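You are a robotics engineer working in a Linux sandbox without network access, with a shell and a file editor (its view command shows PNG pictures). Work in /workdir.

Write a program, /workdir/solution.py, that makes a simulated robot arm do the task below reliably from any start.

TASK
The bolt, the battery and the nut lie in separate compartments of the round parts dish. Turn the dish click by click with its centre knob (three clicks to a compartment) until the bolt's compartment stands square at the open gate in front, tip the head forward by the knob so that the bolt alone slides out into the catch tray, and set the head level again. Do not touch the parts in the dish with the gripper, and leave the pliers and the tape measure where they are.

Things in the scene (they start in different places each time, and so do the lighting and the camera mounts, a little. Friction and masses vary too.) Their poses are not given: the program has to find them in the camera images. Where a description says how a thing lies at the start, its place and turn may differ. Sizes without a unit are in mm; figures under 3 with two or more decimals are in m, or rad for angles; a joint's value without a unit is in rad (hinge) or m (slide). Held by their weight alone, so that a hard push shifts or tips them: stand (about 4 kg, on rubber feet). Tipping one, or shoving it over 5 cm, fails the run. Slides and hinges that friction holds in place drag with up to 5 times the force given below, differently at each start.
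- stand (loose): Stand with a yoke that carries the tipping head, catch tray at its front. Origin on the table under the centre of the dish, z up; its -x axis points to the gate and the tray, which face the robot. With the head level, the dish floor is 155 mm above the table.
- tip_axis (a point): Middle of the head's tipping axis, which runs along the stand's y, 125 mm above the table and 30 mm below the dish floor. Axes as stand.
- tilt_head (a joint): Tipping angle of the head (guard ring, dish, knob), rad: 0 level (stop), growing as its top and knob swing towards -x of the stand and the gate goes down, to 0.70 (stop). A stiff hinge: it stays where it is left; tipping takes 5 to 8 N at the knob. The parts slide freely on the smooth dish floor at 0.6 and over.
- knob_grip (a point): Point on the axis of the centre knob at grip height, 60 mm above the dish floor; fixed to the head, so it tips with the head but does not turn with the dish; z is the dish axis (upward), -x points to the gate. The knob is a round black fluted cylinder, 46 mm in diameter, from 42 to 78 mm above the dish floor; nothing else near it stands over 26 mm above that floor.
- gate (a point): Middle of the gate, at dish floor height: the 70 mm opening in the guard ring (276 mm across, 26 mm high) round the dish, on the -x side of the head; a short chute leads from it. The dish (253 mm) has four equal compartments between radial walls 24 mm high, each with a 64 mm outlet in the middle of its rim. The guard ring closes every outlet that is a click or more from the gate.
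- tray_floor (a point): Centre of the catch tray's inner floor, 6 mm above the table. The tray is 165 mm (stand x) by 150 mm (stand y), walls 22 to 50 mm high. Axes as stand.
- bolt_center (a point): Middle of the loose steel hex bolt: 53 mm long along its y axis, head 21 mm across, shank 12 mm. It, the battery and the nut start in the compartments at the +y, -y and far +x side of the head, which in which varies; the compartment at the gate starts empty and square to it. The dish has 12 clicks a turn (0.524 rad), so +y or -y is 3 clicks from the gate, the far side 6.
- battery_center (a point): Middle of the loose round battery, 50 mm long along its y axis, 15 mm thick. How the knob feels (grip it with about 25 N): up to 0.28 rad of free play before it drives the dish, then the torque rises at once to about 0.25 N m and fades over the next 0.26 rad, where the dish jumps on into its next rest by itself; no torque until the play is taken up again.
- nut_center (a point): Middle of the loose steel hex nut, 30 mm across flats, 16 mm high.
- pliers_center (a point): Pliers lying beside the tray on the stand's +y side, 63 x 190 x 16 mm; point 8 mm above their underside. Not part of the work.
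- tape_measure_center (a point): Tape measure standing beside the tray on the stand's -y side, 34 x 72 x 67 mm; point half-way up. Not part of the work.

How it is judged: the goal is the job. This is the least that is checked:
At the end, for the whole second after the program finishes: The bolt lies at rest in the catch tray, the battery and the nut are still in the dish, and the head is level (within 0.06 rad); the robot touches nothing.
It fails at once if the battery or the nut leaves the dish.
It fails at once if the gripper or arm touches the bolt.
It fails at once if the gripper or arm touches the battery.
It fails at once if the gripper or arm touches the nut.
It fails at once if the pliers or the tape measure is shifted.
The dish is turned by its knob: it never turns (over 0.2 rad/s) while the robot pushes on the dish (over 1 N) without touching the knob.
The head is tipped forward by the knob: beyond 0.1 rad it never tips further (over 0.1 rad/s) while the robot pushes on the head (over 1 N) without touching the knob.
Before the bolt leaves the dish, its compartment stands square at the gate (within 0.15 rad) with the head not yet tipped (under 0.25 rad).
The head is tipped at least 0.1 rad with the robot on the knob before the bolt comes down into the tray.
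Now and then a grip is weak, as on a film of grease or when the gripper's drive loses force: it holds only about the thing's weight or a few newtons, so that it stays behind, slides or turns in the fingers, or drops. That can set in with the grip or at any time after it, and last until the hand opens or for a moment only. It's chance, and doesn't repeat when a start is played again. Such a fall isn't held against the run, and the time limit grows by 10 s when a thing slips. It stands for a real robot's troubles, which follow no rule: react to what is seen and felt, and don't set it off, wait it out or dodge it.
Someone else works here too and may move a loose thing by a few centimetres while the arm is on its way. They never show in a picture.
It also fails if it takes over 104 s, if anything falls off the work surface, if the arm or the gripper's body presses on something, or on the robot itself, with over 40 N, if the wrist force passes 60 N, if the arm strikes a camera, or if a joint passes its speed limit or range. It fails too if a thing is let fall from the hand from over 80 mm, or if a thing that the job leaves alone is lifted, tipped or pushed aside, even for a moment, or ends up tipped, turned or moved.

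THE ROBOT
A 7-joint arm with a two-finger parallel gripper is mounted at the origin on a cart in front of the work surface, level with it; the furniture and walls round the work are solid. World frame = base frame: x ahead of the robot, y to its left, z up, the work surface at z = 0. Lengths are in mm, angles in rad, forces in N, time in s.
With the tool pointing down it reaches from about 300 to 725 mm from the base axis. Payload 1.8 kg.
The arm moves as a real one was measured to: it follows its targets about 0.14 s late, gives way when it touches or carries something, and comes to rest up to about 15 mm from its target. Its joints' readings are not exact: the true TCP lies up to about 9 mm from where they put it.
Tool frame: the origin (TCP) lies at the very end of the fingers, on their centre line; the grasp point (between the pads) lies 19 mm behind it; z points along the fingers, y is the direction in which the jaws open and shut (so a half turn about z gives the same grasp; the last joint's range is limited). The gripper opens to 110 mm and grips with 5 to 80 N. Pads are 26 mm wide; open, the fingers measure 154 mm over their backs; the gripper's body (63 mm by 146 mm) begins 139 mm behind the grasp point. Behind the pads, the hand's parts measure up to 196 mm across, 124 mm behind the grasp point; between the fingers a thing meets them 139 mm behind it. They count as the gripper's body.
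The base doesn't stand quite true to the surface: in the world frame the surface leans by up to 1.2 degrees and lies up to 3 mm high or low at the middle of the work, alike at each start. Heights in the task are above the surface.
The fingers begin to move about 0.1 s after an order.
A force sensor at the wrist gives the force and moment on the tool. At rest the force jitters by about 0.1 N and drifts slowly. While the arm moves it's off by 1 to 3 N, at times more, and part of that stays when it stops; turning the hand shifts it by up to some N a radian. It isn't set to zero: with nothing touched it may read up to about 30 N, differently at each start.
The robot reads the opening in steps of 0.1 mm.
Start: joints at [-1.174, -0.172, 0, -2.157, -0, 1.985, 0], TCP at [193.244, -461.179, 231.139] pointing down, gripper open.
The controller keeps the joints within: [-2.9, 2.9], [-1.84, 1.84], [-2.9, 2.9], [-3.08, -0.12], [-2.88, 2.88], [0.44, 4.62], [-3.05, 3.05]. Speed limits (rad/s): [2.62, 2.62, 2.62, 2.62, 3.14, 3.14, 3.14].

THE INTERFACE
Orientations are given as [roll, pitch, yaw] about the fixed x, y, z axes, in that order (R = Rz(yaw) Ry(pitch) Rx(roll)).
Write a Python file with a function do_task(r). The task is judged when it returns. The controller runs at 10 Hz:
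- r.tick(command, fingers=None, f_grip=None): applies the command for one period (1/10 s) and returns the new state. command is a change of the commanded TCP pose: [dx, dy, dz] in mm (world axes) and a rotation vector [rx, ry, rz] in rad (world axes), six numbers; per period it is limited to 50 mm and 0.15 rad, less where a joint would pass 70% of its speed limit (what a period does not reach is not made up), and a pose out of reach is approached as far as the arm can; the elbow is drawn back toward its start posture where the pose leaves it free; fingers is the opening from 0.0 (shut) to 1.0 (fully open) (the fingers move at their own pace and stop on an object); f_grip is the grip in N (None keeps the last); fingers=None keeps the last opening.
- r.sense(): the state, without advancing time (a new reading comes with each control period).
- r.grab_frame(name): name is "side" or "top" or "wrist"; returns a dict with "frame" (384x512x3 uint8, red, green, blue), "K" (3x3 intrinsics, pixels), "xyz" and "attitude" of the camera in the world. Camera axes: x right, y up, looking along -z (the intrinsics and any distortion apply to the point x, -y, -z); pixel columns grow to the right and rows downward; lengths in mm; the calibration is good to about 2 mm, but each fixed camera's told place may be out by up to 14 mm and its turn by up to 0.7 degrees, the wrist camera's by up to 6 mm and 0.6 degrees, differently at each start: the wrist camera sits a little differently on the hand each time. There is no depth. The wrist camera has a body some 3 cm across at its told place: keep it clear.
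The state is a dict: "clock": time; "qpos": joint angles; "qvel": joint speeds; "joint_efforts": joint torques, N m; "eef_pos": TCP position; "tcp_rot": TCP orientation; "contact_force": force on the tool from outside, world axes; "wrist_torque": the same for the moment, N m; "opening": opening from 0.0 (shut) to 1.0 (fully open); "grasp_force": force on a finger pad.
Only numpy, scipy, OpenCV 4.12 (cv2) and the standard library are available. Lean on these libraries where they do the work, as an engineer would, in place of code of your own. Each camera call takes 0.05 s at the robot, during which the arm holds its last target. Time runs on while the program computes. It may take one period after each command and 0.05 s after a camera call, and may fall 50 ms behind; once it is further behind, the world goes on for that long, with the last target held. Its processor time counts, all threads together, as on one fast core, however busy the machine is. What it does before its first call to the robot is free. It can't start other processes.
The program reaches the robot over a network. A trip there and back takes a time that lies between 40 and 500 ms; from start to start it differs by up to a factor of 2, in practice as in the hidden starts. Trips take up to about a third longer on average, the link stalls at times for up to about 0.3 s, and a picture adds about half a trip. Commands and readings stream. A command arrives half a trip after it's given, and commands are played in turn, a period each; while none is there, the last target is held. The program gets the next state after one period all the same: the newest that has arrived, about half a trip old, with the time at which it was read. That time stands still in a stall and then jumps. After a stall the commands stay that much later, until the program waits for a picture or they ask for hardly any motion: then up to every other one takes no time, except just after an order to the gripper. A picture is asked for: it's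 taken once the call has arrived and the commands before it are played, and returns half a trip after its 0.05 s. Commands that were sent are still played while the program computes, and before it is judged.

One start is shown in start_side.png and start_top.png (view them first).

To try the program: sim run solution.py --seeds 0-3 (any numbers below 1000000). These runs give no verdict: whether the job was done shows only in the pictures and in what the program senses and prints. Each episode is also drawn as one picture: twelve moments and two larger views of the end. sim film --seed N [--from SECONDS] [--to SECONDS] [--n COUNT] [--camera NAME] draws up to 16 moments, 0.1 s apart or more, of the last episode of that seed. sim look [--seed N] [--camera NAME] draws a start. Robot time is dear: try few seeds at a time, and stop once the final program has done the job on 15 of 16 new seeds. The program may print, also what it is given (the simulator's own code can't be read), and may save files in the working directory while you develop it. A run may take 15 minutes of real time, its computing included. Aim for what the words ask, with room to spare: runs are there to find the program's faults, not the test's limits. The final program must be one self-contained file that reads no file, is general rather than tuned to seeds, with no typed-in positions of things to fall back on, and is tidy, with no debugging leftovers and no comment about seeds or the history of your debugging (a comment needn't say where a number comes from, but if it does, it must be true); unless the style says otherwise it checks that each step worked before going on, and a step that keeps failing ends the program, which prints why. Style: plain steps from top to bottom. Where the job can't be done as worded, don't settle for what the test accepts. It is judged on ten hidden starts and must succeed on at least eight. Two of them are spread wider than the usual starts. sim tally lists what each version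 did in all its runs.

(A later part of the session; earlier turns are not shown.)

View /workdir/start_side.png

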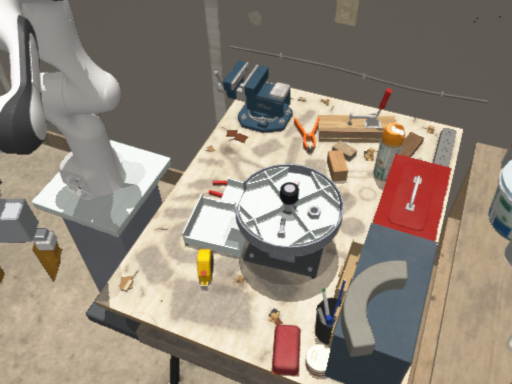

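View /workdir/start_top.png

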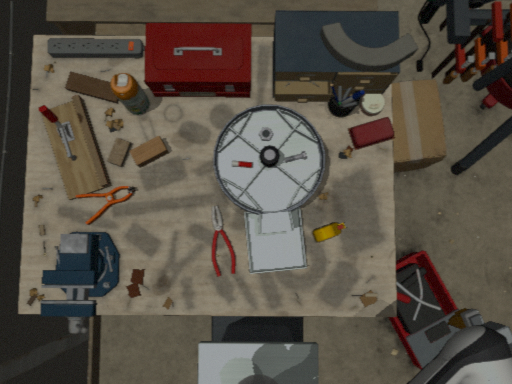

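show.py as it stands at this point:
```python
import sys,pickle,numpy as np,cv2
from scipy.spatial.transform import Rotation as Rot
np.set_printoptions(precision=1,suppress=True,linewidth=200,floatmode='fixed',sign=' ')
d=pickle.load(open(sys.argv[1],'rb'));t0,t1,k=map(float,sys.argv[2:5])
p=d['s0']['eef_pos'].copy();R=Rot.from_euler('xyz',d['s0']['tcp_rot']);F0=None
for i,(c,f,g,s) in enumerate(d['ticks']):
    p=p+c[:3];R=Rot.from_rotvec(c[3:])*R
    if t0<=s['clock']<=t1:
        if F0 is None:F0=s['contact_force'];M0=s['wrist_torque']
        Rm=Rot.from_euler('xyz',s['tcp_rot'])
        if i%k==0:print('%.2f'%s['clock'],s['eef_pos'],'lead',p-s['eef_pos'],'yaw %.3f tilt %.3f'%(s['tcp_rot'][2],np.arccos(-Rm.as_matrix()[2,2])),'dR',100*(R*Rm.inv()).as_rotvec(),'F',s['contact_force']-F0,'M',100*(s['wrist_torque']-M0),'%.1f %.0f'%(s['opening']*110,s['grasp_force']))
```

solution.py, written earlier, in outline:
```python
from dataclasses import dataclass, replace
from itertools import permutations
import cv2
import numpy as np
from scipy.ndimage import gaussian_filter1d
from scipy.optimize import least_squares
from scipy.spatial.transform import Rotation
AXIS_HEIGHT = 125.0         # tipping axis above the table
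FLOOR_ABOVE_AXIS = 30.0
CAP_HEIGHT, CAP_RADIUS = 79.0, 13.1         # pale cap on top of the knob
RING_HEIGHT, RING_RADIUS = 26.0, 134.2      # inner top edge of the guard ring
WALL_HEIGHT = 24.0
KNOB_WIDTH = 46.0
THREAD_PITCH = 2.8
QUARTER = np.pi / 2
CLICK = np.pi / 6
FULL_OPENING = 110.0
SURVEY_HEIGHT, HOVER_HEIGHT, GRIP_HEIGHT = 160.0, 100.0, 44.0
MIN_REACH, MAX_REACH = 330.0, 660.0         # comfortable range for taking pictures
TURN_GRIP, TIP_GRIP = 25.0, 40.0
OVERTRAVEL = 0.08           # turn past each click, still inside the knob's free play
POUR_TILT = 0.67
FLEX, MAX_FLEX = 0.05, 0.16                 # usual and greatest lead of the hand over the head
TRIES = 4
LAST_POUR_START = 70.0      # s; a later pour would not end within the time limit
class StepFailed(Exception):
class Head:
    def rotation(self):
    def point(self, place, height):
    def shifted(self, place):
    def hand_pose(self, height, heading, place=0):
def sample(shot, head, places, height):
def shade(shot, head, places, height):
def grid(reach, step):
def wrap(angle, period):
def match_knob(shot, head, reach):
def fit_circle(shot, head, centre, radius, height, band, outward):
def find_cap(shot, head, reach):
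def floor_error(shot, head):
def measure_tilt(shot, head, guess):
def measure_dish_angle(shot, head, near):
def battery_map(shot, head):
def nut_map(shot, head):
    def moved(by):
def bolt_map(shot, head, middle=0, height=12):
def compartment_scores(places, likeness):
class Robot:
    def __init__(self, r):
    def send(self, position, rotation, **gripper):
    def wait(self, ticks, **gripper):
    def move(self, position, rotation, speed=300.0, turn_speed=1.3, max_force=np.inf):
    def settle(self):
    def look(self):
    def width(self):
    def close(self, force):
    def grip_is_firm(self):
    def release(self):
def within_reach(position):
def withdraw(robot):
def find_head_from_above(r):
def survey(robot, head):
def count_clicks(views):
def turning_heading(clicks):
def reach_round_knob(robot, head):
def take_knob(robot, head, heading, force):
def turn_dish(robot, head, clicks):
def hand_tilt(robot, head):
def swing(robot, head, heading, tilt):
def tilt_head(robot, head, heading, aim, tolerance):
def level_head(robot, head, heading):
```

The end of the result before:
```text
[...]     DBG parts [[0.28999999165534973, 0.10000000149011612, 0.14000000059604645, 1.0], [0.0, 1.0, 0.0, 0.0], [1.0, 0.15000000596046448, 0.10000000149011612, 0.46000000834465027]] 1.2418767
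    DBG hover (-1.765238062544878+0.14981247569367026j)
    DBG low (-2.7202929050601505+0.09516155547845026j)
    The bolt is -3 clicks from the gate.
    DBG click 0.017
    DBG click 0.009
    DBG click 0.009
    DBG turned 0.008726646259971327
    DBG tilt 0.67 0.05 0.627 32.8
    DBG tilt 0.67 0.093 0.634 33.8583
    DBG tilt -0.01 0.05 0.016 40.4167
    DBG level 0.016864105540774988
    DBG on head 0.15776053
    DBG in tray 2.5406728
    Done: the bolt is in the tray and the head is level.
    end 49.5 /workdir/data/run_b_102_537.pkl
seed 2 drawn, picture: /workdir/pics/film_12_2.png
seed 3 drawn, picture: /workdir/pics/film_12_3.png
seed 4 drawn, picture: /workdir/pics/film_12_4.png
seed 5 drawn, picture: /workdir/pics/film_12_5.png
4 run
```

```bash
cd /workdir; python3 show.py data/run_b_543_48.pkl 26 46 3; python3 - <<'E'
import pickle,cv2,numpy as np
a=pickle.load(open('data/run_b_18_164.pkl','rb'))['shots'];b=pickle.load(open('data/run_b_543_48.pkl','rb'))['shots']
ims=[s[1]['frame'][...,::-1] for s in a[-3:]+b[-9:-3]]
cv2.imwrite('v.png',np.vstack([np.hstack(ims[i:i+3]) for i in range(0,9,3)]))
E
```

View /workdir/v.png

View /workdir/pics/film_12_4.png

```text
26.09 [620.6 -49.9 190.6] lead [-5.9  1.8  5.4] yaw 1.343 tilt 0.010 dR [ 0.6 -0.7 -1.9] F [ 0.0  0.0  0.0] M [ 0.0  0.0  0.0] 82.4 0
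26.39 [620.5 -50.4 190.6] lead [-7.5 -0.1  6.4] yaw 1.341 tilt 0.010 dR [ 0.7 -0.7 -1.8] F [-0.5  0.2 -0.2] M [ 1.7  0.0 -0.7] 82.4 0
26.69 [620.3 -53.3 190.6] lead [-8.8  1.1  7.4] yaw 1.337 tilt 0.011 dR [ 0.8 -0.7 -1.3] F [ 0.2  0.1  0.1] M [ 1.1  0.5 -0.6] 82.4 0
26.99 [620.2 -55.5 191.5] lead [-10.0   3.4   7.3] yaw 1.334 tilt 0.011 dR [ 0.9 -0.6 -1.0] F [-0.4  0.2  0.3] M [ 0.4 -0.4  0.1] 82.4 0
27.31 [619.0 -56.2 192.7] lead [-9.3  4.5  6.3] yaw 1.332 tilt 0.011 dR [ 0.9 -0.5 -0.9] F [-0.1  0.2 -0.0] M [ 1.2 -0.3 -0.5] 82.4 0
27.60 [617.8 -55.7 193.2] lead [-8.1  4.0  5.8] yaw 1.333 tilt 0.011 dR [ 0.9 -0.6 -1.0] F [ 2.4 -0.9 -3.2] M [ -41.7 -182.0   -0.5] 47.1 6
27.90 [619.2 -56.0 193.4] lead [-9.5  4.3  5.6] yaw 1.332 tilt 0.010 dR [ 1.0 -0.1 -0.9] F [ 1.9 -0.4 -0.9] M [ -5.3 -55.1   0.7] 43.1 40
28.20 [619.2 -56.0 193.3] lead [-10.8   4.6   5.6] yaw 1.333 tilt 0.010 dR [ 0.6 -1.8 -0.9] F [ 1.8 -0.6 -0.9] M [ -4.2 -54.0  -0.2] 43.1 40
28.49 [619.3 -56.0 193.3] lead [-14.7   5.5   5.5] yaw 1.333 tilt 0.010 dR [-0.7 -6.8 -0.9] F [ 1.1 -0.6  0.4] M [-8.8 -7.0 -0.3] 43.1 40
28.80 [617.9 -55.4 193.3] lead [-17.0   5.9   5.1] yaw 1.334 tilt 0.038 dR [-1.5 -8.4 -1.0] F [ 2.1 -1.4 -0.2] M [-35.7  23.3  -1.2] 43.1 40
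29.06 [615.2 -54.5 193.3] lead [-18.0   5.9   4.6] yaw 1.335 tilt 0.083 dR [-2.3 -8.9 -1.2] F [ 2.4 -2.6  0.5] M [-68.7  22.5  -4.3] 43.1 40
29.40 [611.5 -53.5 193.0] lead [-18.1   5.9   4.1] yaw 1.334 tilt 0.144 dR [-2.4 -8.1 -1.1] F [ 2.6 -2.4  0.7] M [-67.7  24.3  -9.5] 43.1 40
29.69 [608.4 -52.7 192.6] lead [-18.5   6.0   3.5] yaw 1.333 tilt 0.196 dR [-2.3 -8.2 -1.0] F [ 3.5 -2.2  0.9] M [-59.3  25.8 -12.3] 43.1 40
30.00 [605.0 -51.9 192.0] lead [-18.8   6.1   3.0] yaw 1.333 tilt 0.251 dR [-2.2 -8.0 -0.9] F [ 3.2 -2.3  1.4] M [-46.9  28.4 -13.1] 43.1 40
30.30 [601.8 -51.1 191.2] lead [-19.1   6.2   2.4] yaw 1.332 tilt 0.305 dR [-2.2 -7.9 -0.8] F [ 3.1 -1.0  0.7] M [-32.7  30.6 -11.3] 43.1 40
30.60 [598.5 -50.2 190.1] lead [-19.3   6.2   1.8] yaw 1.331 tilt 0.358 dR [-2.1 -7.8 -0.8] F [ 3.7 -1.8  1.1] M [-40.5  35.3 -18.0] 43.1 40
30.90 [596.2 -49.3 189.3] lead [-20.3   6.1   0.9] yaw 1.331 tilt 0.413 dR [-2.1 -7.6 -0.8] F [ 3.7 -3.8  0.5] M [-71.3  20.1 -32.0] 43.2 40
31.20 [593.1 -48.5 188.0] lead [-20.6   6.1   0.3] yaw 1.331 tilt 0.466 dR [-2.1 -7.5 -0.8] F [ 4.3 -3.9  1.0] M [-75.7  18.9 -38.4] 43.2 40
31.48 [590.4 -47.8 186.7] lead [-21.0   6.2  -0.5] yaw 1.331 tilt 0.515 dR [-2.3 -7.9 -0.8] F [ 4.8 -3.6  0.3] M [-74.9  16.7 -43.4] 43.2 40
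31.80 [587.2 -46.9 184.9] lead [-20.9   6.1  -0.9] yaw 1.331 tilt 0.572 dR [-2.3 -7.5 -0.8] F [ 5.2 -4.1 -0.8] M [-77.5  13.3 -49.6] 43.2 40
32.10 [584.4 -46.1 183.0] lead [-21.0   6.0  -1.6] yaw 1.331 tilt 0.623 dR [-2.6 -7.5 -0.7] F [ 6.8 -4.8 -0.9] M [-83.7   7.7 -59.7] 43.2 40
32.39 [581.8 -45.2 181.1] lead [-19.4   5.4  -0.5] yaw 1.330 tilt 0.672 dR [-2.3 -4.4 -0.7] F [ 8.6 -5.3 -2.4] M [-94.0   3.0 -72.3] 43.2 40
33.12 [579.8 -44.7 179.5] lead [-19.0   5.3  -0.3] yaw 1.332 tilt 0.707 dR [-2.1 -3.8 -0.9] F [11.1 -5.3 -3.4] M [-83.1 -38.0 -63.2] 43.2 40
33.42 [579.7 -44.4 179.4] lead [-20.4   5.4  -1.7] yaw 1.335 tilt 0.727 dR [-2.4 -4.7 -1.2] F [12.9 -6.4 -2.6] M [-87.3  18.2 -81.1] 43.2 40
34.27 [579.8 -44.5 179.6] lead [-21.4   5.7  -2.8] yaw 1.323 tilt 0.759 dR [-2.8 -3.1  0.1] F [17.1 -7.0 -2.4] M [-62.9   2.2 -62.5] 43.5 41
34.56 [580.0 -44.3 179.7] lead [-23.3   5.9  -4.7] yaw 1.318 tilt 0.765 dR [-4.1 -5.7  0.4] F [15.5 -8.7 -1.3] M [ -95.6   37.1 -100.6] 43.6 41
35.26 [576.9 -43.0 180.6] lead [-20.1   4.6  -5.7] yaw 1.314 tilt 0.814 dR [-2.8 -1.0  0.9] F [17.6 -6.9 -1.1] M [-47.0  25.2 -59.3] 44.5 42
35.54 [576.9 -43.0 180.6] lead [-20.2   4.6  -5.7] yaw 1.314 tilt 0.814 dR [-2.8 -1.0  0.9] F [17.5 -7.0 -1.1] M [-46.6  27.1 -59.0] 44.5 42
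35.86 [576.9 -43.0 180.6] lead [-20.2   4.6  -5.7] yaw 1.313 tilt 0.814 dR [-2.8 -0.9  1.0] F [16.9 -6.9 -0.6] M [-43.1  29.0 -56.4] 44.5 42
36.16 [576.9 -43.1 180.6] lead [-20.2   4.7  -5.7] yaw 1.313 tilt 0.814 dR [-2.8 -0.9  1.1] F [16.7 -6.4 -0.7] M [-38.6  31.2 -53.2] 44.5 42
36.45 [576.9 -43.1 180.6] lead [-19.3   4.5  -4.7] yaw 1.313 tilt 0.815 dR [-2.4  0.8  1.1] F [16.5 -6.2 -0.6] M [-34.1  33.7 -50.1] 44.5 42
36.76 [576.5 -43.4 180.7] lead [-16.2   4.1  -2.0] yaw 1.312 tilt 0.813 dR [-1.0  5.9  1.2] F [19.1 -3.7 -2.6] M [ 36.8  17.4  26.0] 44.5 42
37.05 [570.0 -42.7 180.9] lead [-6.8  2.7  0.5] yaw 1.311 tilt 0.775 dR [ 0.9  6.9  1.3] F [15.3 -2.1 -7.5] M [ 48.5  13.4  39.1] 44.0 40
37.27 [567.0 -42.3 180.9] lead [-0.8  1.5  2.9] yaw 1.307 tilt 0.738 dR [ 1.2  8.6  1.6] F [13.8 -2.3 -9.2] M [ 31.6 -32.4  32.5] 43.4 40
37.65 [567.1 -42.3 180.9] lead [ 2.2  0.7  5.2] yaw 1.319 tilt 0.682 dR [ 1.3  8.2  0.5] F [ 6.8 -0.9 -6.3] M [ 11.2 -22.3  11.2] 43.2 40
37.96 [569.2 -42.9 182.7] lead [ 3.3  0.6  5.5] yaw 1.319 tilt 0.639 dR [ 1.8  9.3  0.5] F [ 6.3 -0.4 -6.9] M [ 13.8 -36.8  12.3] 43.2 40
38.26 [571.9 -43.7 184.7] lead [ 3.9  0.5  5.6] yaw 1.319 tilt 0.589 dR [ 2.1  9.5  0.5] F [ 4.9 -0.2 -5.9] M [ 18.3 -34.2  14.8] 43.2 40
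38.54 [574.6 -44.5 186.3] lead [ 4.7  0.4  5.7] yaw 1.318 tilt 0.541 dR [  2.4  10.0   0.6] F [ 3.4  0.3 -5.3] M [ 25.0 -34.3  16.5] 43.2 40
38.83 [577.4 -45.3 187.9] lead [ 5.4  0.3  5.7] yaw 1.317 tilt 0.491 dR [  2.7  10.3   0.7] F [ 2.4  0.1 -5.2] M [ 31.9 -34.7  19.3] 43.2 40
39.15 [580.6 -46.1 189.4] lead [ 5.8  0.3  5.5] yaw 1.316 tilt 0.436 dR [  2.9  10.0   0.8] F [ 2.3  0.1 -4.3] M [ 37.1 -34.2  19.0] 43.2 40
39.46 [583.7 -47.0 190.8] lead [ 6.3  0.2  5.4] yaw 1.315 tilt 0.382 dR [ 3.0  9.9  0.8] F [ 1.1  0.3 -4.1] M [ 41.8 -37.1  17.1] 43.2 40
39.75 [586.8 -47.9 191.8] lead [ 6.9  0.1  5.3] yaw 1.314 tilt 0.330 dR [  3.1  10.0   0.9] F [ 0.7  0.8 -4.1] M [ 43.2 -38.4  14.3] 43.2 40
40.06 [590.2 -48.8 192.8] lead [ 7.3  0.1  5.1] yaw 1.314 tilt 0.275 dR [ 3.2  9.8  1.0] F [-0.5  1.0 -3.3] M [ 43.6 -42.2  12.7] 43.2 40
40.32 [593.0 -49.5 193.5] lead [ 8.2 -0.1  5.0] yaw 1.313 tilt 0.228 dR [  3.4  10.5   1.0] F [-0.0  0.5 -2.4] M [ 42.8 -45.4  10.8] 43.2 40
40.63 [596.5 -50.5 194.1] lead [ 8.5 -0.1  4.8] yaw 1.313 tilt 0.171 dR [  3.4  10.1   1.0] F [ 0.2  1.2 -2.9] M [ 41.5 -51.2   7.1] 43.2 40
40.97 [600.3 -51.4 194.5] lead [ 8.6 -0.1  4.5] yaw 1.313 tilt 0.111 dR [ 3.3  9.4  1.1] F [-0.6  1.4 -2.2] M [ 37.1 -57.2   3.7] 43.2 40
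41.26 [603.6 -52.3 194.6] lead [ 9.1 -0.2  4.3] yaw 1.312 tilt 0.059 dR [ 3.3  9.5  1.1] F [-0.2  0.3 -2.1] M [ 34.6 -63.1   1.8] 43.2 40
41.54 [606.8 -53.1 194.6] lead [ 7.2  0.3  4.2] yaw 1.312 tilt 0.011 dR [ 2.5  6.2  1.1] F [-1.1  0.7 -1.3] M [ 30.6 -68.7  -0.9] 43.2 40
42.33 [607.0 -53.3 194.0] lead [ 9.2 -0.1  4.7] yaw 1.313 tilt 0.053 dR [ 2.3  3.6  1.0] F [-6.1  1.6 -1.6] M [ 11.3 -25.6  -5.2] 43.4 41
42.63 [606.6 -53.3 194.1] lead [13.0 -1.0  4.2] yaw 1.313 tilt 0.071 dR [ 3.1  6.4  1.0] F [-5.8  1.7 -5.5] M [  9.2 -64.8  -5.0] 43.6 41
42.92 [605.2 -53.0 192.9] lead [16.6 -1.8  5.0] yaw 1.314 tilt 0.124 dR [ 2.7  4.1  0.9] F [-8.1  2.7 -2.8] M [ 15.7 -15.4  -7.0] 44.6 41
43.63 [603.4 -52.6 191.5] lead [18.4 -2.2  6.4] yaw 1.315 tilt 0.191 dR [ 1.4 -2.4  0.9] F [-10.9   2.9  -2.6] M [21.1 50.0 -8.6] 45.7 42
43.93 [603.4 -52.6 191.5] lead [18.4 -2.2  6.4] yaw 1.315 tilt 0.191 dR [ 1.4 -2.4  0.9] F [-10.9   2.8  -2.6] M [20.2 50.8 -8.8] 45.7 42
44.58 [603.4 -52.6 191.5] lead [18.4 -2.2  6.4] yaw 1.315 tilt 0.191 dR [ 1.4 -2.4  0.9] F [-10.7   3.0  -2.5] M [20.5 50.3 -7.2] 45.7 42
45.27 [603.4 -52.6 191.5] lead [18.4 -2.2  6.4] yaw 1.315 tilt 0.191 dR [ 1.3 -2.4  0.9] F [-10.6   3.0  -2.4] M [21.0 49.9 -7.9] 45.7 42
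45.92 [603.4 -52.6 191.5] lead [18.4 -2.2  6.4] yaw 1.315 tilt 0.191 dR [ 1.3 -2.4  0.9] F [-10.5   2.9  -2.6] M [21.3 51.4 -7.7] 45.7 42
```

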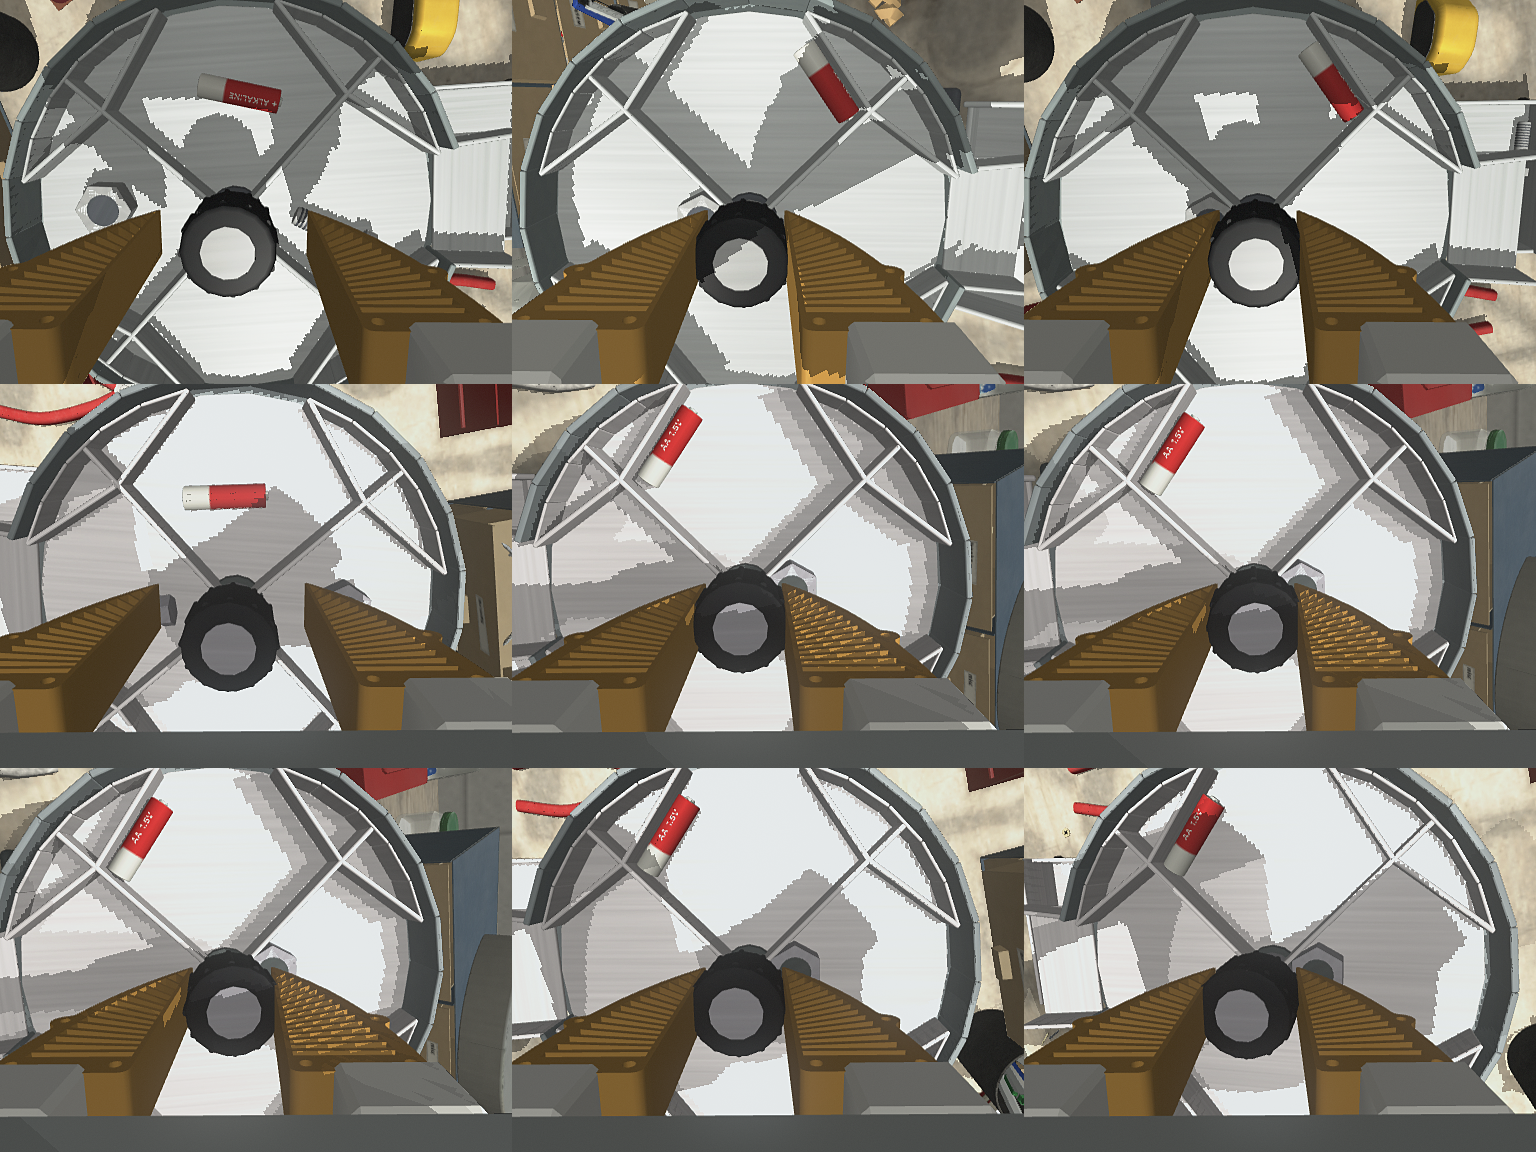

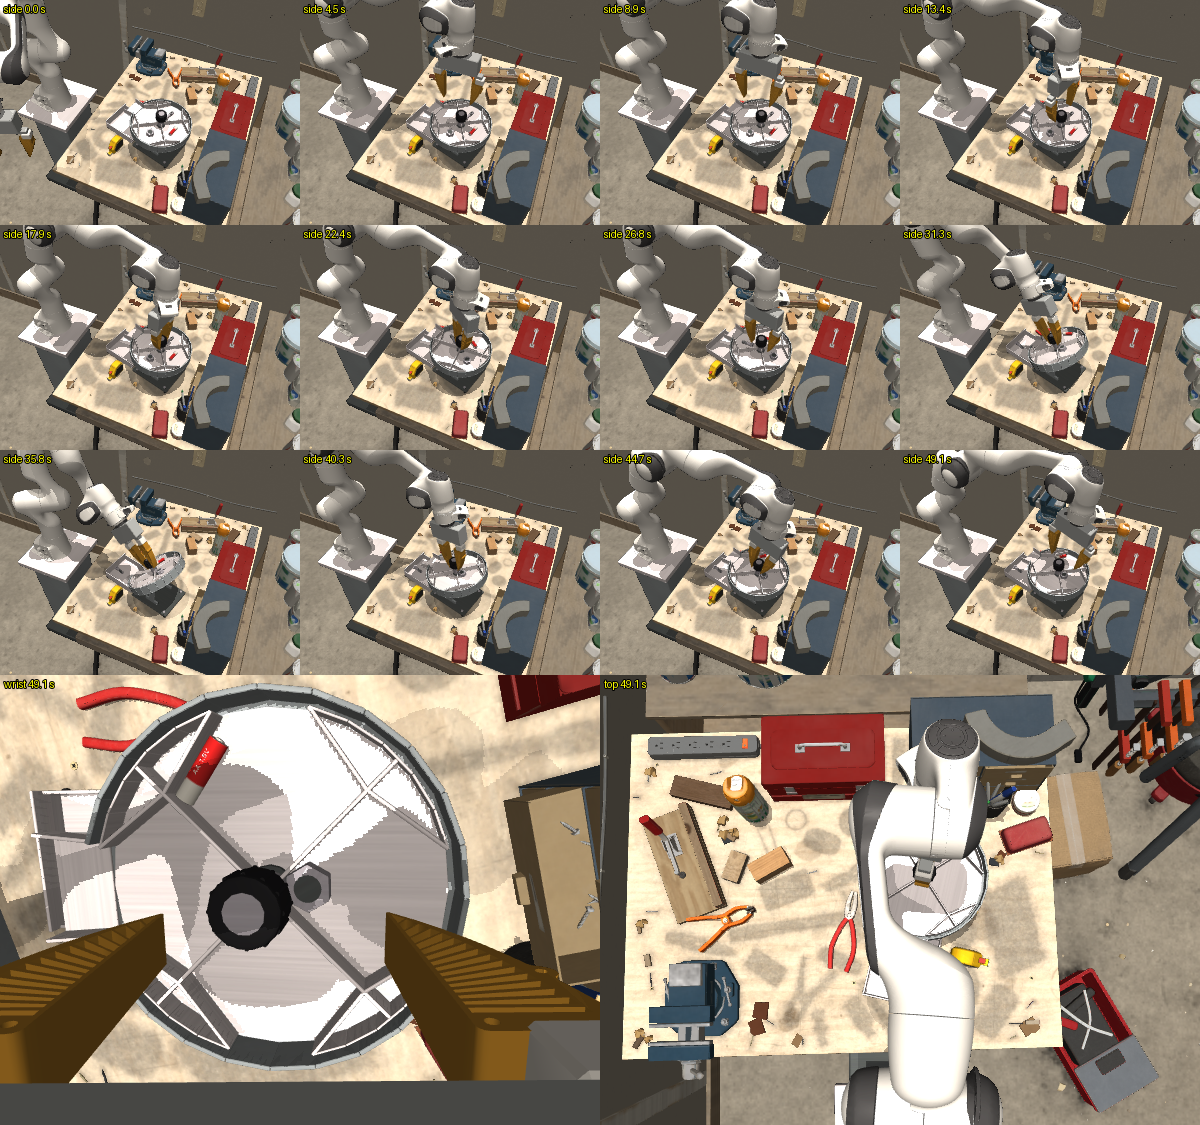

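```bash
cd /workdir; cat > t6.py <<'E'
import pickle,glob,numpy as np
from solution import *
import solution
class R:
    def __init__(s,f):s.f=f
    def grab_frame(s,n):return s.f
strips=[]
for f in sorted(glob.glob('data/run_[ab]*')):
    d=pickle.load(open(f,'rb'));h=find_head_from_above(R(d['shots'][0][1]))
    v=[(s[1],h.shifted(find_cap(s[1],h,100))) for s in d['shots'][1:4]]
    im=v[1][0]['frame'].astype(float);m=((im[...,0]-im[...,2])>.45*im[...,0])&(im[...,1]>.55*im[...,0])&(im[...,1]<.8*im[...,0]);m[:195]=0
    m=cv2.morphologyEx(m.astype(np.uint8),cv2.MORPH_OPEN,np.ones((3,3)))
    n,l=cv2.connectedComponents(m);rows=slice(222,240)
    L=np.mean([np.where(l[r]==l[300,40])[0].max() for r in range(222,240)]);Rr=np.mean([np.where(l[r]==l[300,400])[0].min() for r in range(222,240)])
    print(f,np.round([floor_error(*x) for x in v],1),'sep',Rr-L,'range',410*110/(Rr-L))
    for sh,hh in v[:2]:
        rays=np.exp(2j*np.pi*np.arange(700)/700)[None,:]
        strips.append(sample(sh,hh,rays*np.arange(126,146,.25)[:,None],26)[...,::-1])
cv2.imwrite('v.png',np.vstack([np.hstack(strips[i:i+2]) for i in range(0,len(strips),2)]).astype(np.uint8))
d=pickle.load(open('data/run_b_18_164.pkl','rb'));sh=d['shots'][-1][1]
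h=Head(np.array([621.5,-40,121.5]),-.253,-.06)
print(match_knob(sh,h,45),match_knob(sh,h,12))
E
python3 t6.py
```

View /workdir/v.png

```text
DBG top [631.11400208 -70.64726735 125.        ] 0.80029154
data/run_a_240_457.pkl [-0.3  3.4  2.7] sep 200.3888888888889 range 225.06237870806763
DBG top [629.85712368 139.27379259 125.        ] 0.76265365
Traceback (most recent call last):
  File "/workdir/t6.py", line 14, in <module>
    L=np.mean([np.where(l[r]==l[300,40])[0].max() for r in range(222,240)]);Rr=np.mean([np.where(l[r]==l[300,400])[0].min() for r in range(222,240)])
                                                                                        ~~~~~~~~~~~~~~~~~~~~~~~~~~~~~~~~~^^
ValueError: zero-size array to reduction operation minimum which has no identity
```

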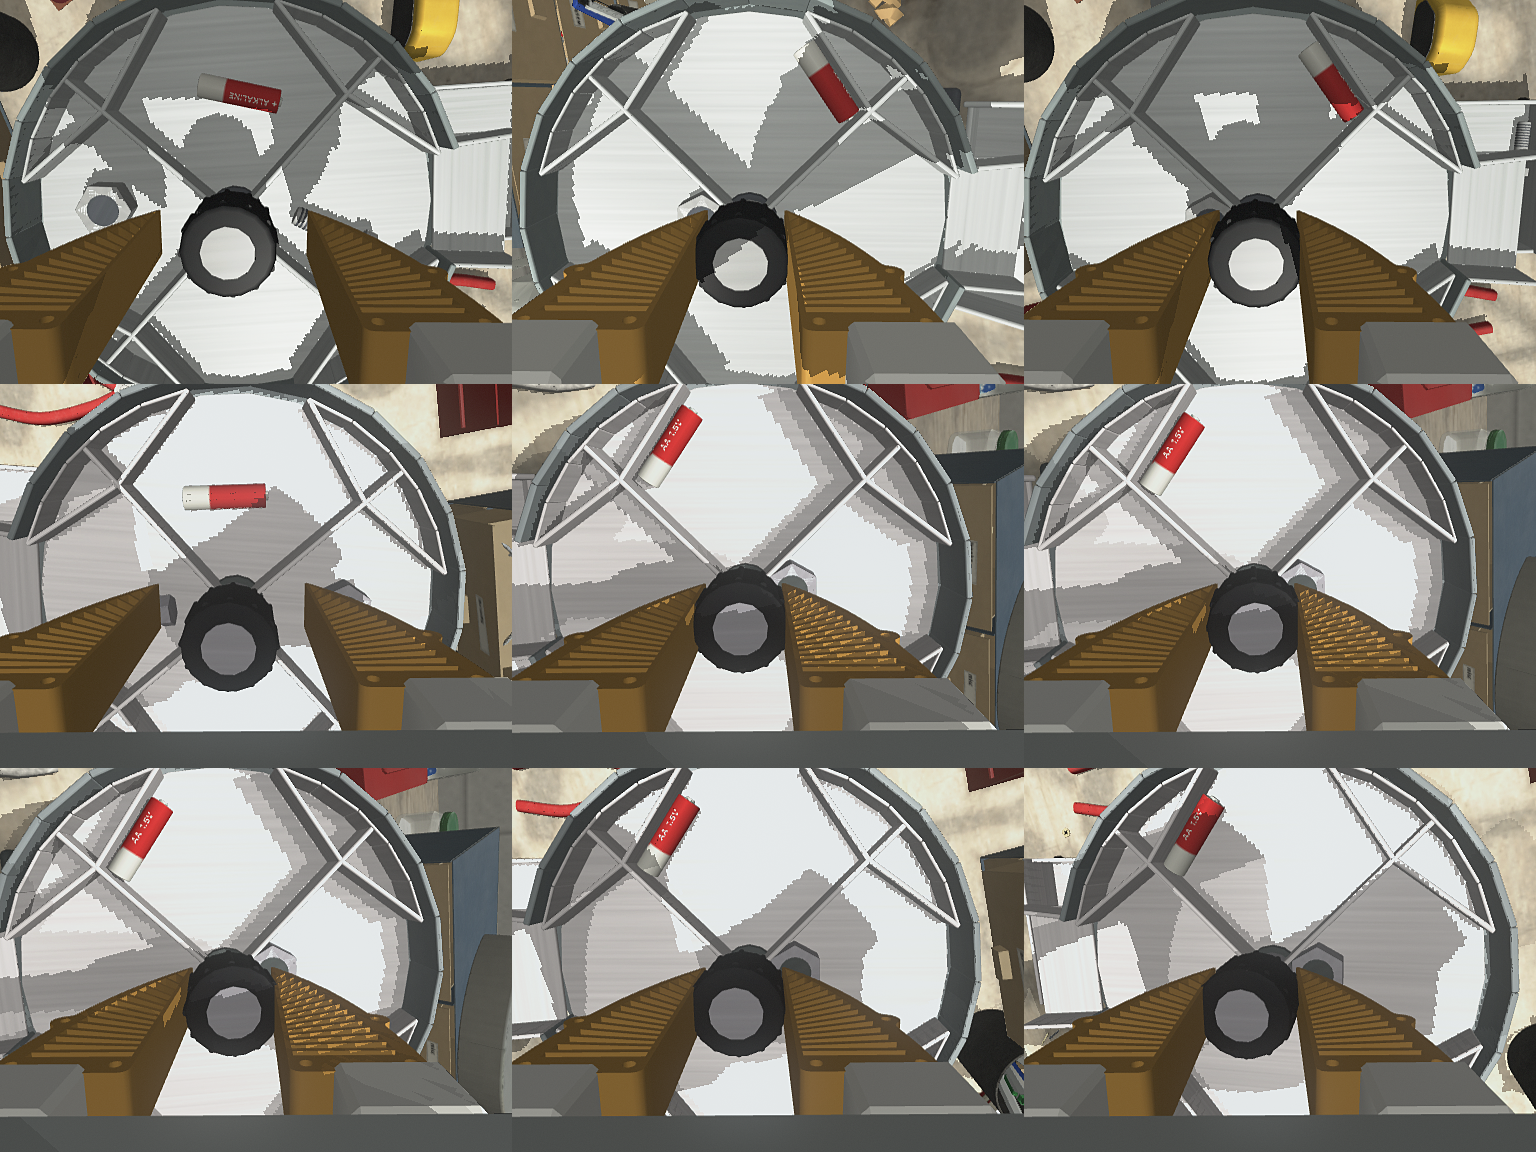

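```bash
cd /workdir; python3 - <<'E'
s=open('t6.py').read()
a=s.index("    L=np.mean");b=s.index("    print(f,")
s=s[:a]+"    L=np.mean([np.r_[0,np.where(m[r,:230])[0]].max() for r in range(222,240)]);Rr=np.mean([np.r_[280,np.where(m[r,230:])[0]].min()+230 for r in range(222,240)])\n"+s[b:]
open('t6.py','w').write(s)
E
python3 t6.py | grep -v DBG
```

View /workdir/v.png

```text
data/run_a_240_457.pkl [-0.3  3.4  2.7] sep 200.3888888888889 range 225.06237870806763
data/run_a_66_439.pkl [ 0.6 -0.1 -0.4] sep 226.72222222222223 range 198.92183288409703
data/run_b_102_537.pkl [-3.1 -3.  -3.6] sep 197.94444444444443 range 227.84170642716813
data/run_b_18_164.pkl [-3.2 -3.6 -3.7] sep 196.38888888888889 range 229.64639321074964
data/run_b_217_1.pkl [2.  1.5 1. ] sep 200.05555555555557 range 225.43737850597054
data/run_b_543_48.pkl [-6.5 -6.7 -6.9] sep 253.3888888888889 range 177.9872834904626
(np.complex128(-10.5+0j), np.float32(0.3736134)) (np.complex128(-10.5+0j), np.float32(0.3736134))
```

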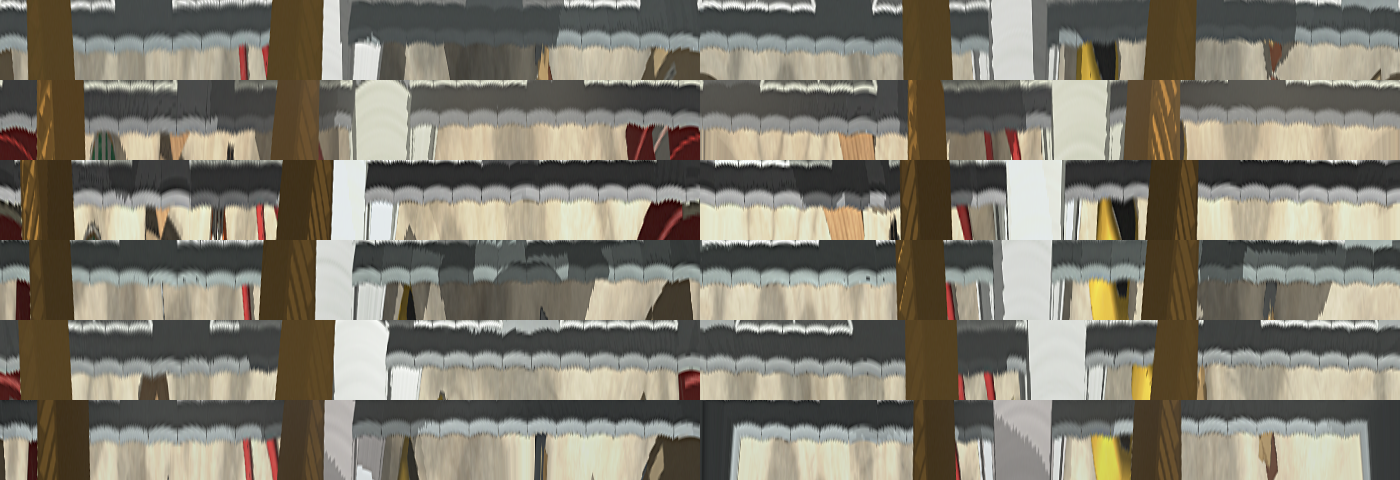

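```bash
cd /workdir; cat > t7.py <<'E'
import pickle,glob,numpy as np,time
from solution import *
def spot_map(shot,head,places,height,inner,outer,sign):
    step=abs(places[0,1]-places[0,0])
    seen=cv2.GaussianBlur(shade(shot,head,places,height),(0,0),.7)
    def moved(by): return cv2.warpAffine(seen,np.float32([[1,0,by.real/step],[0,1,by.imag/step]]),seen.shape,borderMode=cv2.BORDER_REPLICATE)
    rim=[sign*(moved(outer*ray)-moved(inner*ray)) for ray in np.exp(2j*np.pi*np.arange(16)/16)]
    return np.sort(rim,0)[1]
def mk(shot,head,reach):
    places=grid(reach+20,1.5);m=cv2.blur(np.maximum(spot_map(shot,head,places,CAP_HEIGHT,8,18,-1),0),(3,3))
    p=places.flat[m.argmax()];return p,m.max(),m[abs(places-p)>20].max()
def cap(shot,head,reach):
    p,s,s2=mk(shot,head,reach);c,r,q=fit_circle(shot,head,p,CAP_RADIUS,CAP_HEIGHT,6,-1);return c,(s,s2,q,abs(c-p))
def ring(shot,head,centre):
    rays=np.exp(2j*np.pi*np.arange(120)/120);step=.25;radii=np.arange(110,160,step)
    slope=gaussian_filter1d(shade(shot,head,centre+rays[:,None]*radii,RING_HEIGHT),2,axis=1,order=1)
    slope=gaussian_filter1d(np.clip(slope,0,.03),1.5,axis=1)
    edges=slope+np.roll(slope,round(3.7/step),1)
    best=np.array([0,0,138.])
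    for span in (10,2,.5):
        t=np.linspace(-span,span,11);c=best+np.stack(np.meshgrid(t,t,t*.6),-1).reshape(-1,3)
        idx=np.rint((c@[rays.real,rays.imag,np.ones(120)]-radii[0])/step).astype(int).clip(0,len(radii)-1)
        sc=edges[np.arange(120),idx].mean(1);best=c[sc.argmax()]
    return centre+complex(*best[:2]),best[2],sc.max()
def tilt(shot,head):
    for i in range(3):
        c,info=cap(shot,head,45);r,R,sc=ring(shot,head,c)
        rng=head.rotation().inv().apply(shot['xyz']-head.point(0,RING_HEIGHT))[2]
        d=(r-c).real/(53+138**2/rng)
        new=replace(head,tilt=head.tilt+d);head=replace(new,axis=new.axis+head.point(c,CAP_HEIGHT)-new.point(0,CAP_HEIGHT))
    return head,d,info,R,sc
if __name__=='__main__':
  for f in sorted(glob.glob('data/run_[ab]*')):
    d=pickle.load(open(f,'rb'));top=d['shots'][0][1];h=Head(np.r_[top['xyz'][:2],125]);p,s,s2=mk(top,h,390);print(f,'top',s,s2);h=h.shifted(p)
    sh=d['shots'][2][1];h=h.shifted(cap(sh,h,100)[0]);h.yaw=measure_dish_angle(sh,h,0)
    for n,sh,st in d['shots'][1:]:
        if n!='wrist' or np.linalg.norm(st['eef_pos'][:2]-h.axis[:2])>80:continue
        x,_,z=Rotation.from_euler('z',-h.yaw).apply(Rotation.from_euler('xyz',st['tcp_rot']).apply([0,0,-1]));ht=np.arctan2(-x,z)
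        t=time.time();hh,dd,info,R,sc=tilt(sh,replace(h,tilt=ht))
        print('  t %.1f z %.0f head %.1f hand %.3f tilt %.3f (%.3f)'%(st['clock'],st['eef_pos'][2],st['tcp_rot'][2]-h.yaw,ht,hh.tilt,dd),Rotation.from_euler('z',-h.yaw).apply(hh.axis-h.axis).round(1),np.round(info,2),'R %.1f %.3f'%(R,sc),'%.2f'%(time.time()-t))
E
python3 t7.py
```

```text
data/run_a_240_457.pkl top 1.1441088 0.22216924
  t 4.1 z 315 head -1.3 hand 0.004 tilt 0.006 (0.000) [1.4 6.2 0. ] [1.22 0.   1.   1.5 ] R 137.9 0.032 0.04
  t 6.9 z 313 head 0.3 hand 0.005 tilt -0.001 (0.002) [-0.1 -0.   0. ] [1.01 0.02 1.   0.01] R 137.8 0.034 0.04
  t 9.6 z 313 head 1.8 hand 0.005 tilt -0.012 (0.001) [ 4.9 -0.9  0. ] [1.2  0.01 1.   0.  ] R 137.8 0.032 0.04
  t 16.9 z 199 head 0.0 hand -0.002 tilt 0.002 (0.001) [-1.5 -0.3  0. ] [1.02 0.02 1.   0.01] R 139.0 0.022 0.03
  t 20.1 z 199 head -0.6 hand -0.004 tilt 0.007 (0.000) [-1.6  3.   0. ] [0.91 0.02 1.   2.13] R 139.0 0.020 0.04
  t 22.1 z 199 head -1.1 hand -0.006 tilt 0.008 (0.000) [-0.5  5.7  0. ] [0.99 0.01 0.99 1.51] R 138.9 0.020 0.04
  t 24.4 z 199 head -1.6 hand -0.009 tilt 0.008 (0.000) [ 1.7  7.5 -0. ] [1.01 0.02 0.99 1.5 ] R 139.1 0.019 0.04
  t 31.1 z 188 head -1.6 hand 0.644 tilt 0.645 (0.002) [5.4 7.3 4.1] [0.96 0.01 1.   1.49] R 134.7 0.015 0.04
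  t 37.2 z 199 head -1.6 hand 0.011 tilt 0.045 (0.002) [1.5 7.4 0.1] [1.   0.01 1.   1.51] R 139.0 0.018 0.04
  t 40.0 z 326 head -1.6 hand 0.007 tilt 0.045 (-0.001) [2.7 6.9 0.1] [1.23 0.   1.   1.5 ] R 137.9 0.030 0.04
data/run_a_66_439.pkl top 1.1459877 0.24021584
  t 4.6 z 314 head -1.8 hand 0.004 tilt 0.005 (0.001) [ 7.3 -1.9  0. ] [0.91 0.01 1.   1.5 ] R 138.5 0.036 0.03
  t 7.3 z 312 head -0.3 hand 0.000 tilt 0.004 (0.000) [ 0.5 -0.   0. ] [0.81 0.01 1.   1.5 ] R 138.2 0.042 0.04
  t 10.1 z 311 head 1.3 hand -0.000 tilt 0.001 (0.000) [-1.9 -6.8  0. ] [0.9  0.01 1.   1.5 ] R 137.9 0.037 0.03
  t 16.6 z 199 head 0.0 hand -0.005 tilt 0.005 (-0.001) [-2.3 -0.9  0. ] [0.94 0.01 1.   1.51] R 139.4 0.025 0.03
  t 19.8 z 199 head 0.6 hand -0.004 tilt 0.005 (-0.001) [-3.3 -3.6  0. ] [0.89 0.   1.   2.12] R 139.4 0.023 0.03
  t 21.8 z 199 head 1.1 hand -0.006 tilt 0.004 (0.002) [-2.8 -6.5  0. ] [0.99 0.01 1.   0.  ] R 139.4 0.021 0.03
  t 23.7 z 199 head 1.6 hand -0.008 tilt 0.001 (0.000) [-1.2 -8.6  0. ] [1.04 0.02 1.   0.  ] R 139.7 0.021 0.03
  t 30.4 z 189 head 1.6 hand 0.651 tilt 0.630 (-0.001) [ 4.7 -8.   3.6] [0.99 0.01 1.   1.52] R 134.9 0.016 0.04
  t 36.4 z 200 head 1.6 hand 0.009 tilt 0.047 (0.000) [-1.5 -8.3  0.1] [1.05 0.   1.   0.01] R 139.5 0.021 0.03
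  t 39.0 z 324 head 1.6 hand 0.000 tilt 0.048 (0.000) [-1.1 -7.7  0.1] [0.94 0.06 1.   0.01] R 137.8 0.037 0.03
data/run_b_102_537.pkl top 1.1136554 0.15194201
  t 4.7 z 310 head -1.4 hand 0.004 tilt -0.001 (0.000) [-6.9 -2.9 -0. ] [0.84 0.01 1.   2.13] R 137.1 0.041 0.03
  t 7.5 z 307 head 0.1 hand 0.006 tilt 0.000 (-0.001) [ 0. -0.  0.] [0.88 0.   1.   1.5 ] R 137.0 0.040 0.04
  t 10.2 z 306 head 1.7 hand 0.005 tilt -0.002 (0.000) [-3.1  7.  -0. ] [0.99 0.   1.   0.03] R 136.9 0.036 0.03
  t 13.7 z 252 head 0.0 hand -0.003 tilt 0.001 (0.000) [-0.7 -0.5  0. ] [0.95 0.01 1.   1.49] R 137.3 0.035 0.04
  t 16.0 z 195 head 0.0 hand -0.004 tilt 0.011 (0.003) [-0.2 -0.6  0. ] [1.01 0.01 1.   0.02] R 137.0 0.021 0.03
  t 20.6 z 194 head -0.6 hand -0.004 tilt 0.003 (-0.001) [-3.3 -2.4  0. ] [0.99 0.01 1.   2.12] R 137.6 0.021 0.04
  t 22.6 z 194 head -1.1 hand -0.003 tilt -0.012 (-0.014) [-7.4 -2.8  0. ] [0.98 0.   1.   2.12] R 135.6 0.018 0.04
  t 24.6 z 194 head -1.6 hand -0.002 tilt 0.001 (0.001) [-8.3 -1.8  0. ] [0.69 0.01 1.   2.11] R 137.7 0.018 0.04
  t 26.0 z 194 head -1.6 hand -0.002 tilt -0.001 (0.000) [-8.4 -2.   0. ] [0.77 0.   1.   3.34] R 137.9 0.017 0.03
  t 33.3 z 181 head -1.6 hand 0.708 tilt 0.692 (0.000) [-2.5 -0.5 -2.2] [0.96 0.02 1.   2.13] R 139.9 0.016 0.04
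  t 34.3 z 181 head -1.6 hand 0.744 tilt 0.732 (0.012) [ 0.2 -0.4  0.2] [0.89 0.01 1.   2.14] R 134.7 0.017 0.03
  t 41.0 z 196 head -1.6 hand -0.045 tilt -0.001 (0.001) [-12.2  -3.4   0.6] [0.98 0.01 1.   1.51] R 137.8 0.018 0.03
  t 42.5 z 199 head -1.6 hand -0.051 tilt -0.000 (0.002) [-12.2  -3.3   0.8] [0.99 0.01 1.   1.49] R 137.4 0.019 0.03
data/run_b_18_164.pkl top 1.102352 0.34211212
  t 3.9 z 310 head -1.3 hand 0.003 tilt -0.007 (0.000) [-1.   6.7  0. ] [0.91 0.01 1.   1.5 ] R 137.0 0.033 0.03
  t 6.5 z 308 head 0.2 hand 0.006 tilt 0.001 (0.000) [ 0.1 -0.   0. ] [0.68 0.   1.   1.5 ] R 136.9 0.032 0.03
  t 9.2 z 308 head 1.8 hand 0.005 tilt 0.002 (0.000) [7.1 0.2 0. ] [1.25 0.   1.   0.01] R 136.8 0.034 0.03
  t 12.8 z 248 head 0.0 hand -0.008 tilt 0.001 (0.000) [-1.1  1.   0. ] [1.1 0.2 1.  0. ] R 137.3 0.032 0.03
  t 15.0 z 195 head 0.0 hand -0.006 tilt -0.000 (0.000) [-1.7  1.2  0. ] [0.74 0.23 1.   0.02] R 137.6 0.022 0.03
  t 19.6 z 194 head -0.6 hand -0.006 tilt -0.000 (0.000) [-2.2  4.4  0. ] [1.04 0.01 0.99 0.01] R 137.5 0.022 0.03
  t 21.5 z 194 head -1.1 hand -0.005 tilt -0.001 (0.001) [-1.2  6.9  0. ] [0.91 0.04 0.95 0.01] R 137.3 0.021 0.03
  t 23.4 z 194 head -1.6 hand -0.004 tilt -0.006 (0.000) [ 0.5  8.4 -0. ] [0.9  0.11 0.92 1.5 ] R 137.5 0.020 0.03
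  t 24.7 z 194 head -1.6 hand -0.004 tilt -0.006 (0.000) [ 0.5  8.3 -0. ] [0.88 0.03 1.   2.12] R 137.5 0.020 0.03
  t 32.1 z 180 head -1.6 hand 0.709 tilt 0.693 (-0.001) [1.9 7.3 1.6] [1.08 0.01 1.   0.01] R 136.7 0.018 0.03
  t 38.4 z 194 head -1.6 hand -0.043 tilt -0.005 (0.003) [-2.3  7.7  0.2] [0.91 0.01 0.87 1.47] R 137.3 0.020 0.03
data/run_b_217_1.pkl top 0.879359 0.20180681
  t 4.2 z 310 head -1.6 hand 0.005 tilt 0.005 (0.001) [1.4 1.2 0. ] [0.88 0.   1.   0.01] R 138.8 0.038 0.04
  t 7.0 z 308 head -0.1 hand 0.003 tilt 0.002 (0.000) [ 0.2 -0.   0. ] [0.85 0.01 1.   0.01] R 138.8 0.037 0.03
  t 9.7 z 308 head 1.5 hand 0.002 tilt -0.005 (0.000) [ 1.  -0.8  0. ] [0.86 0.01 1.   0.01] R 138.5 0.033 0.03
  t 14.8 z 257 head -1.5 hand -0.007 tilt 0.005 (0.000) [0.6 1.5 0. ] [0.86 0.09 1.   0.01] R 139.4 0.036 0.03
  t 17.2 z 200 head -1.5 hand -0.008 tilt 0.004 (-0.002) [0.1 1.9 0. ] [0.88 0.05 1.   0.03] R 140.2 0.021 0.04
  t 21.0 z 200 head -1.0 hand -0.007 tilt 0.006 (0.001) [-0.6  1.3  0. ] [0.89 0.01 1.   0.02] R 140.3 0.021 0.03
  t 23.0 z 200 head -0.5 hand -0.006 tilt 0.006 (0.001) [-1.   0.3  0. ] [0.9 0.  1.  0. ] R 140.0 0.024 0.03
  t 25.0 z 200 head 0.1 hand -0.005 tilt 0.002 (0.000) [-1.2 -0.9  0. ] [0.9  0.   1.   0.02] R 140.3 0.025 0.03
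  t 27.0 z 200 head 0.6 hand -0.005 tilt 0.000 (0.001) [-0.6 -1.7  0. ] [0.91 0.11 1.   0.02] R 140.0 0.025 0.03
  t 29.1 z 200 head 1.1 hand -0.006 tilt -0.002 (0.002) [ 0.3 -2.1 -0. ] [0.9  0.01 1.   0.  ] R 140.0 0.022 0.03
  t 31.1 z 200 head 1.6 hand -0.007 tilt -0.003 (0.000) [ 1.2 -1.9 -0. ] [0.9  0.01 1.   0.01] R 140.2 0.018 0.03
  t 32.5 z 199 head 1.6 hand -0.007 tilt -0.002 (0.000) [ 1.2 -2.  -0. ] [0.89 0.01 1.   0.01] R 139.9 0.017 0.03
  t 38.9 z 185 head 1.6 hand 0.716 tilt 0.724 (0.001) [ 6.6 -2.   5.8] [0.6  0.   1.   1.49] R 135.5 0.015 0.04
  t 45.2 z 199 head 1.6 hand -0.047 tilt -0.003 (0.005) [ 0.8 -1.6  0.1] [0.9  0.01 1.   0.02] R 139.9 0.018 0.04
  t 46.6 z 197 head 1.6 hand -0.053 tilt 0.041 (0.003) [ 5.3 -2.   0.2] [0.91 0.03 1.   0.07] R 135.3 0.014 0.03
data/run_b_543_48.pkl top 1.1488332 0.19868892
  t 3.9 z 310 head -1.3 hand 0.004 tilt -0.001 (0.000) [-2.7 -1.4 -0. ] [0.68 0.   1.   1.5 ] R 135.7 0.039 0.03
  t 6.7 z 309 head 0.2 hand 0.006 tilt -0.005 (0.000) [-0.5 -0.   0. ] [0.71 0.01 1.   1.5 ] R 135.5 0.036 0.03
  t 9.4 z 309 head 1.8 hand 0.006 tilt -0.005 (0.000) [-1.9  2.7 -0. ] [0.68 0.02 1.   1.5 ] R 135.6 0.037 0.03
  t 13.0 z 248 head 0.0 hand -0.006 tilt -0.004 (0.000) [-0.8 -0.7  0. ] [0.71 0.03 1.   1.5 ] R 135.7 0.034 0.03
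  t 15.3 z 192 head 0.0 hand -0.006 tilt 0.004 (0.007) [ 0. -1.  0.] [0.74 0.09 1.   1.5 ] R 133.3 0.017 0.03
  t 19.9 z 191 head 0.6 hand -0.008 tilt -0.008 (0.001) [-0.8  0.8  0. ] [0.79 0.01 1.   1.5 ] R 135.6 0.023 0.03
  t 21.9 z 191 head 1.1 hand -0.007 tilt -0.005 (0.001) [-1.   2.1  0. ] [0.77 0.17 1.   1.49] R 135.4 0.021 0.03
  t 23.9 z 191 head 1.6 hand -0.005 tilt -0.001 (0.001) [-1.5  3.1  0. ] [0.7  0.04 1.   1.5 ] R 135.8 0.018 0.03
  t 25.3 z 191 head 1.6 hand -0.006 tilt -0.003 (-0.001) [-1.7  2.8  0. ] [0.66 0.01 1.   1.5 ] R 135.6 0.018 0.03
  t 32.9 z 179 head 1.6 hand 0.707 tilt 0.696 (0.000) [1.7 2.9 1.5] [0.69 0.   1.   1.49] R 136.9 0.015 0.04
  t 34.1 z 180 head 1.6 hand 0.759 tilt 0.699 (-0.001) [1.5 3.2 1.7] [0.68 0.01 1.   1.5 ] R 136.8 0.015 0.03
  t 35.1 z 181 head 1.6 hand 0.814 tilt 0.707 (-0.020) [0.2 3.3 1.2] [0.65 0.01 1.   1.53] R 135.8 0.016 0.04
  t 42.1 z 194 head 1.6 hand -0.051 tilt -0.005 (0.001) [-14.3   2.6   0.9] [0.74 0.   1.   1.49] R 135.0 0.021 0.04
  t 43.5 z 192 head 1.6 hand -0.190 tilt -0.013 (0.027) [-14.4   4.1   4.5] [0.74 0.14 1.   2.15] R 132.0 0.019 0.03
  t 44.3 z 192 head 1.6 hand -0.190 tilt -0.014 (0.027) [-14.5   4.1   4.5] [0.74 0.14 1.   2.14] R 132.2 0.019 0.03
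  t 45.0 z 192 head 1.6 hand -0.190 tilt -0.012 (0.027) [-14.3   4.1   4.5] [0.75 0.14 1.   2.17] R 132.0 0.019 0.04
  t 45.8 z 192 head 1.6 hand -0.190 tilt -0.013 (0.027) [-14.4   4.1   4.5] [0.75 0.14 1.   2.15] R 132.2 0.019 0.04
```

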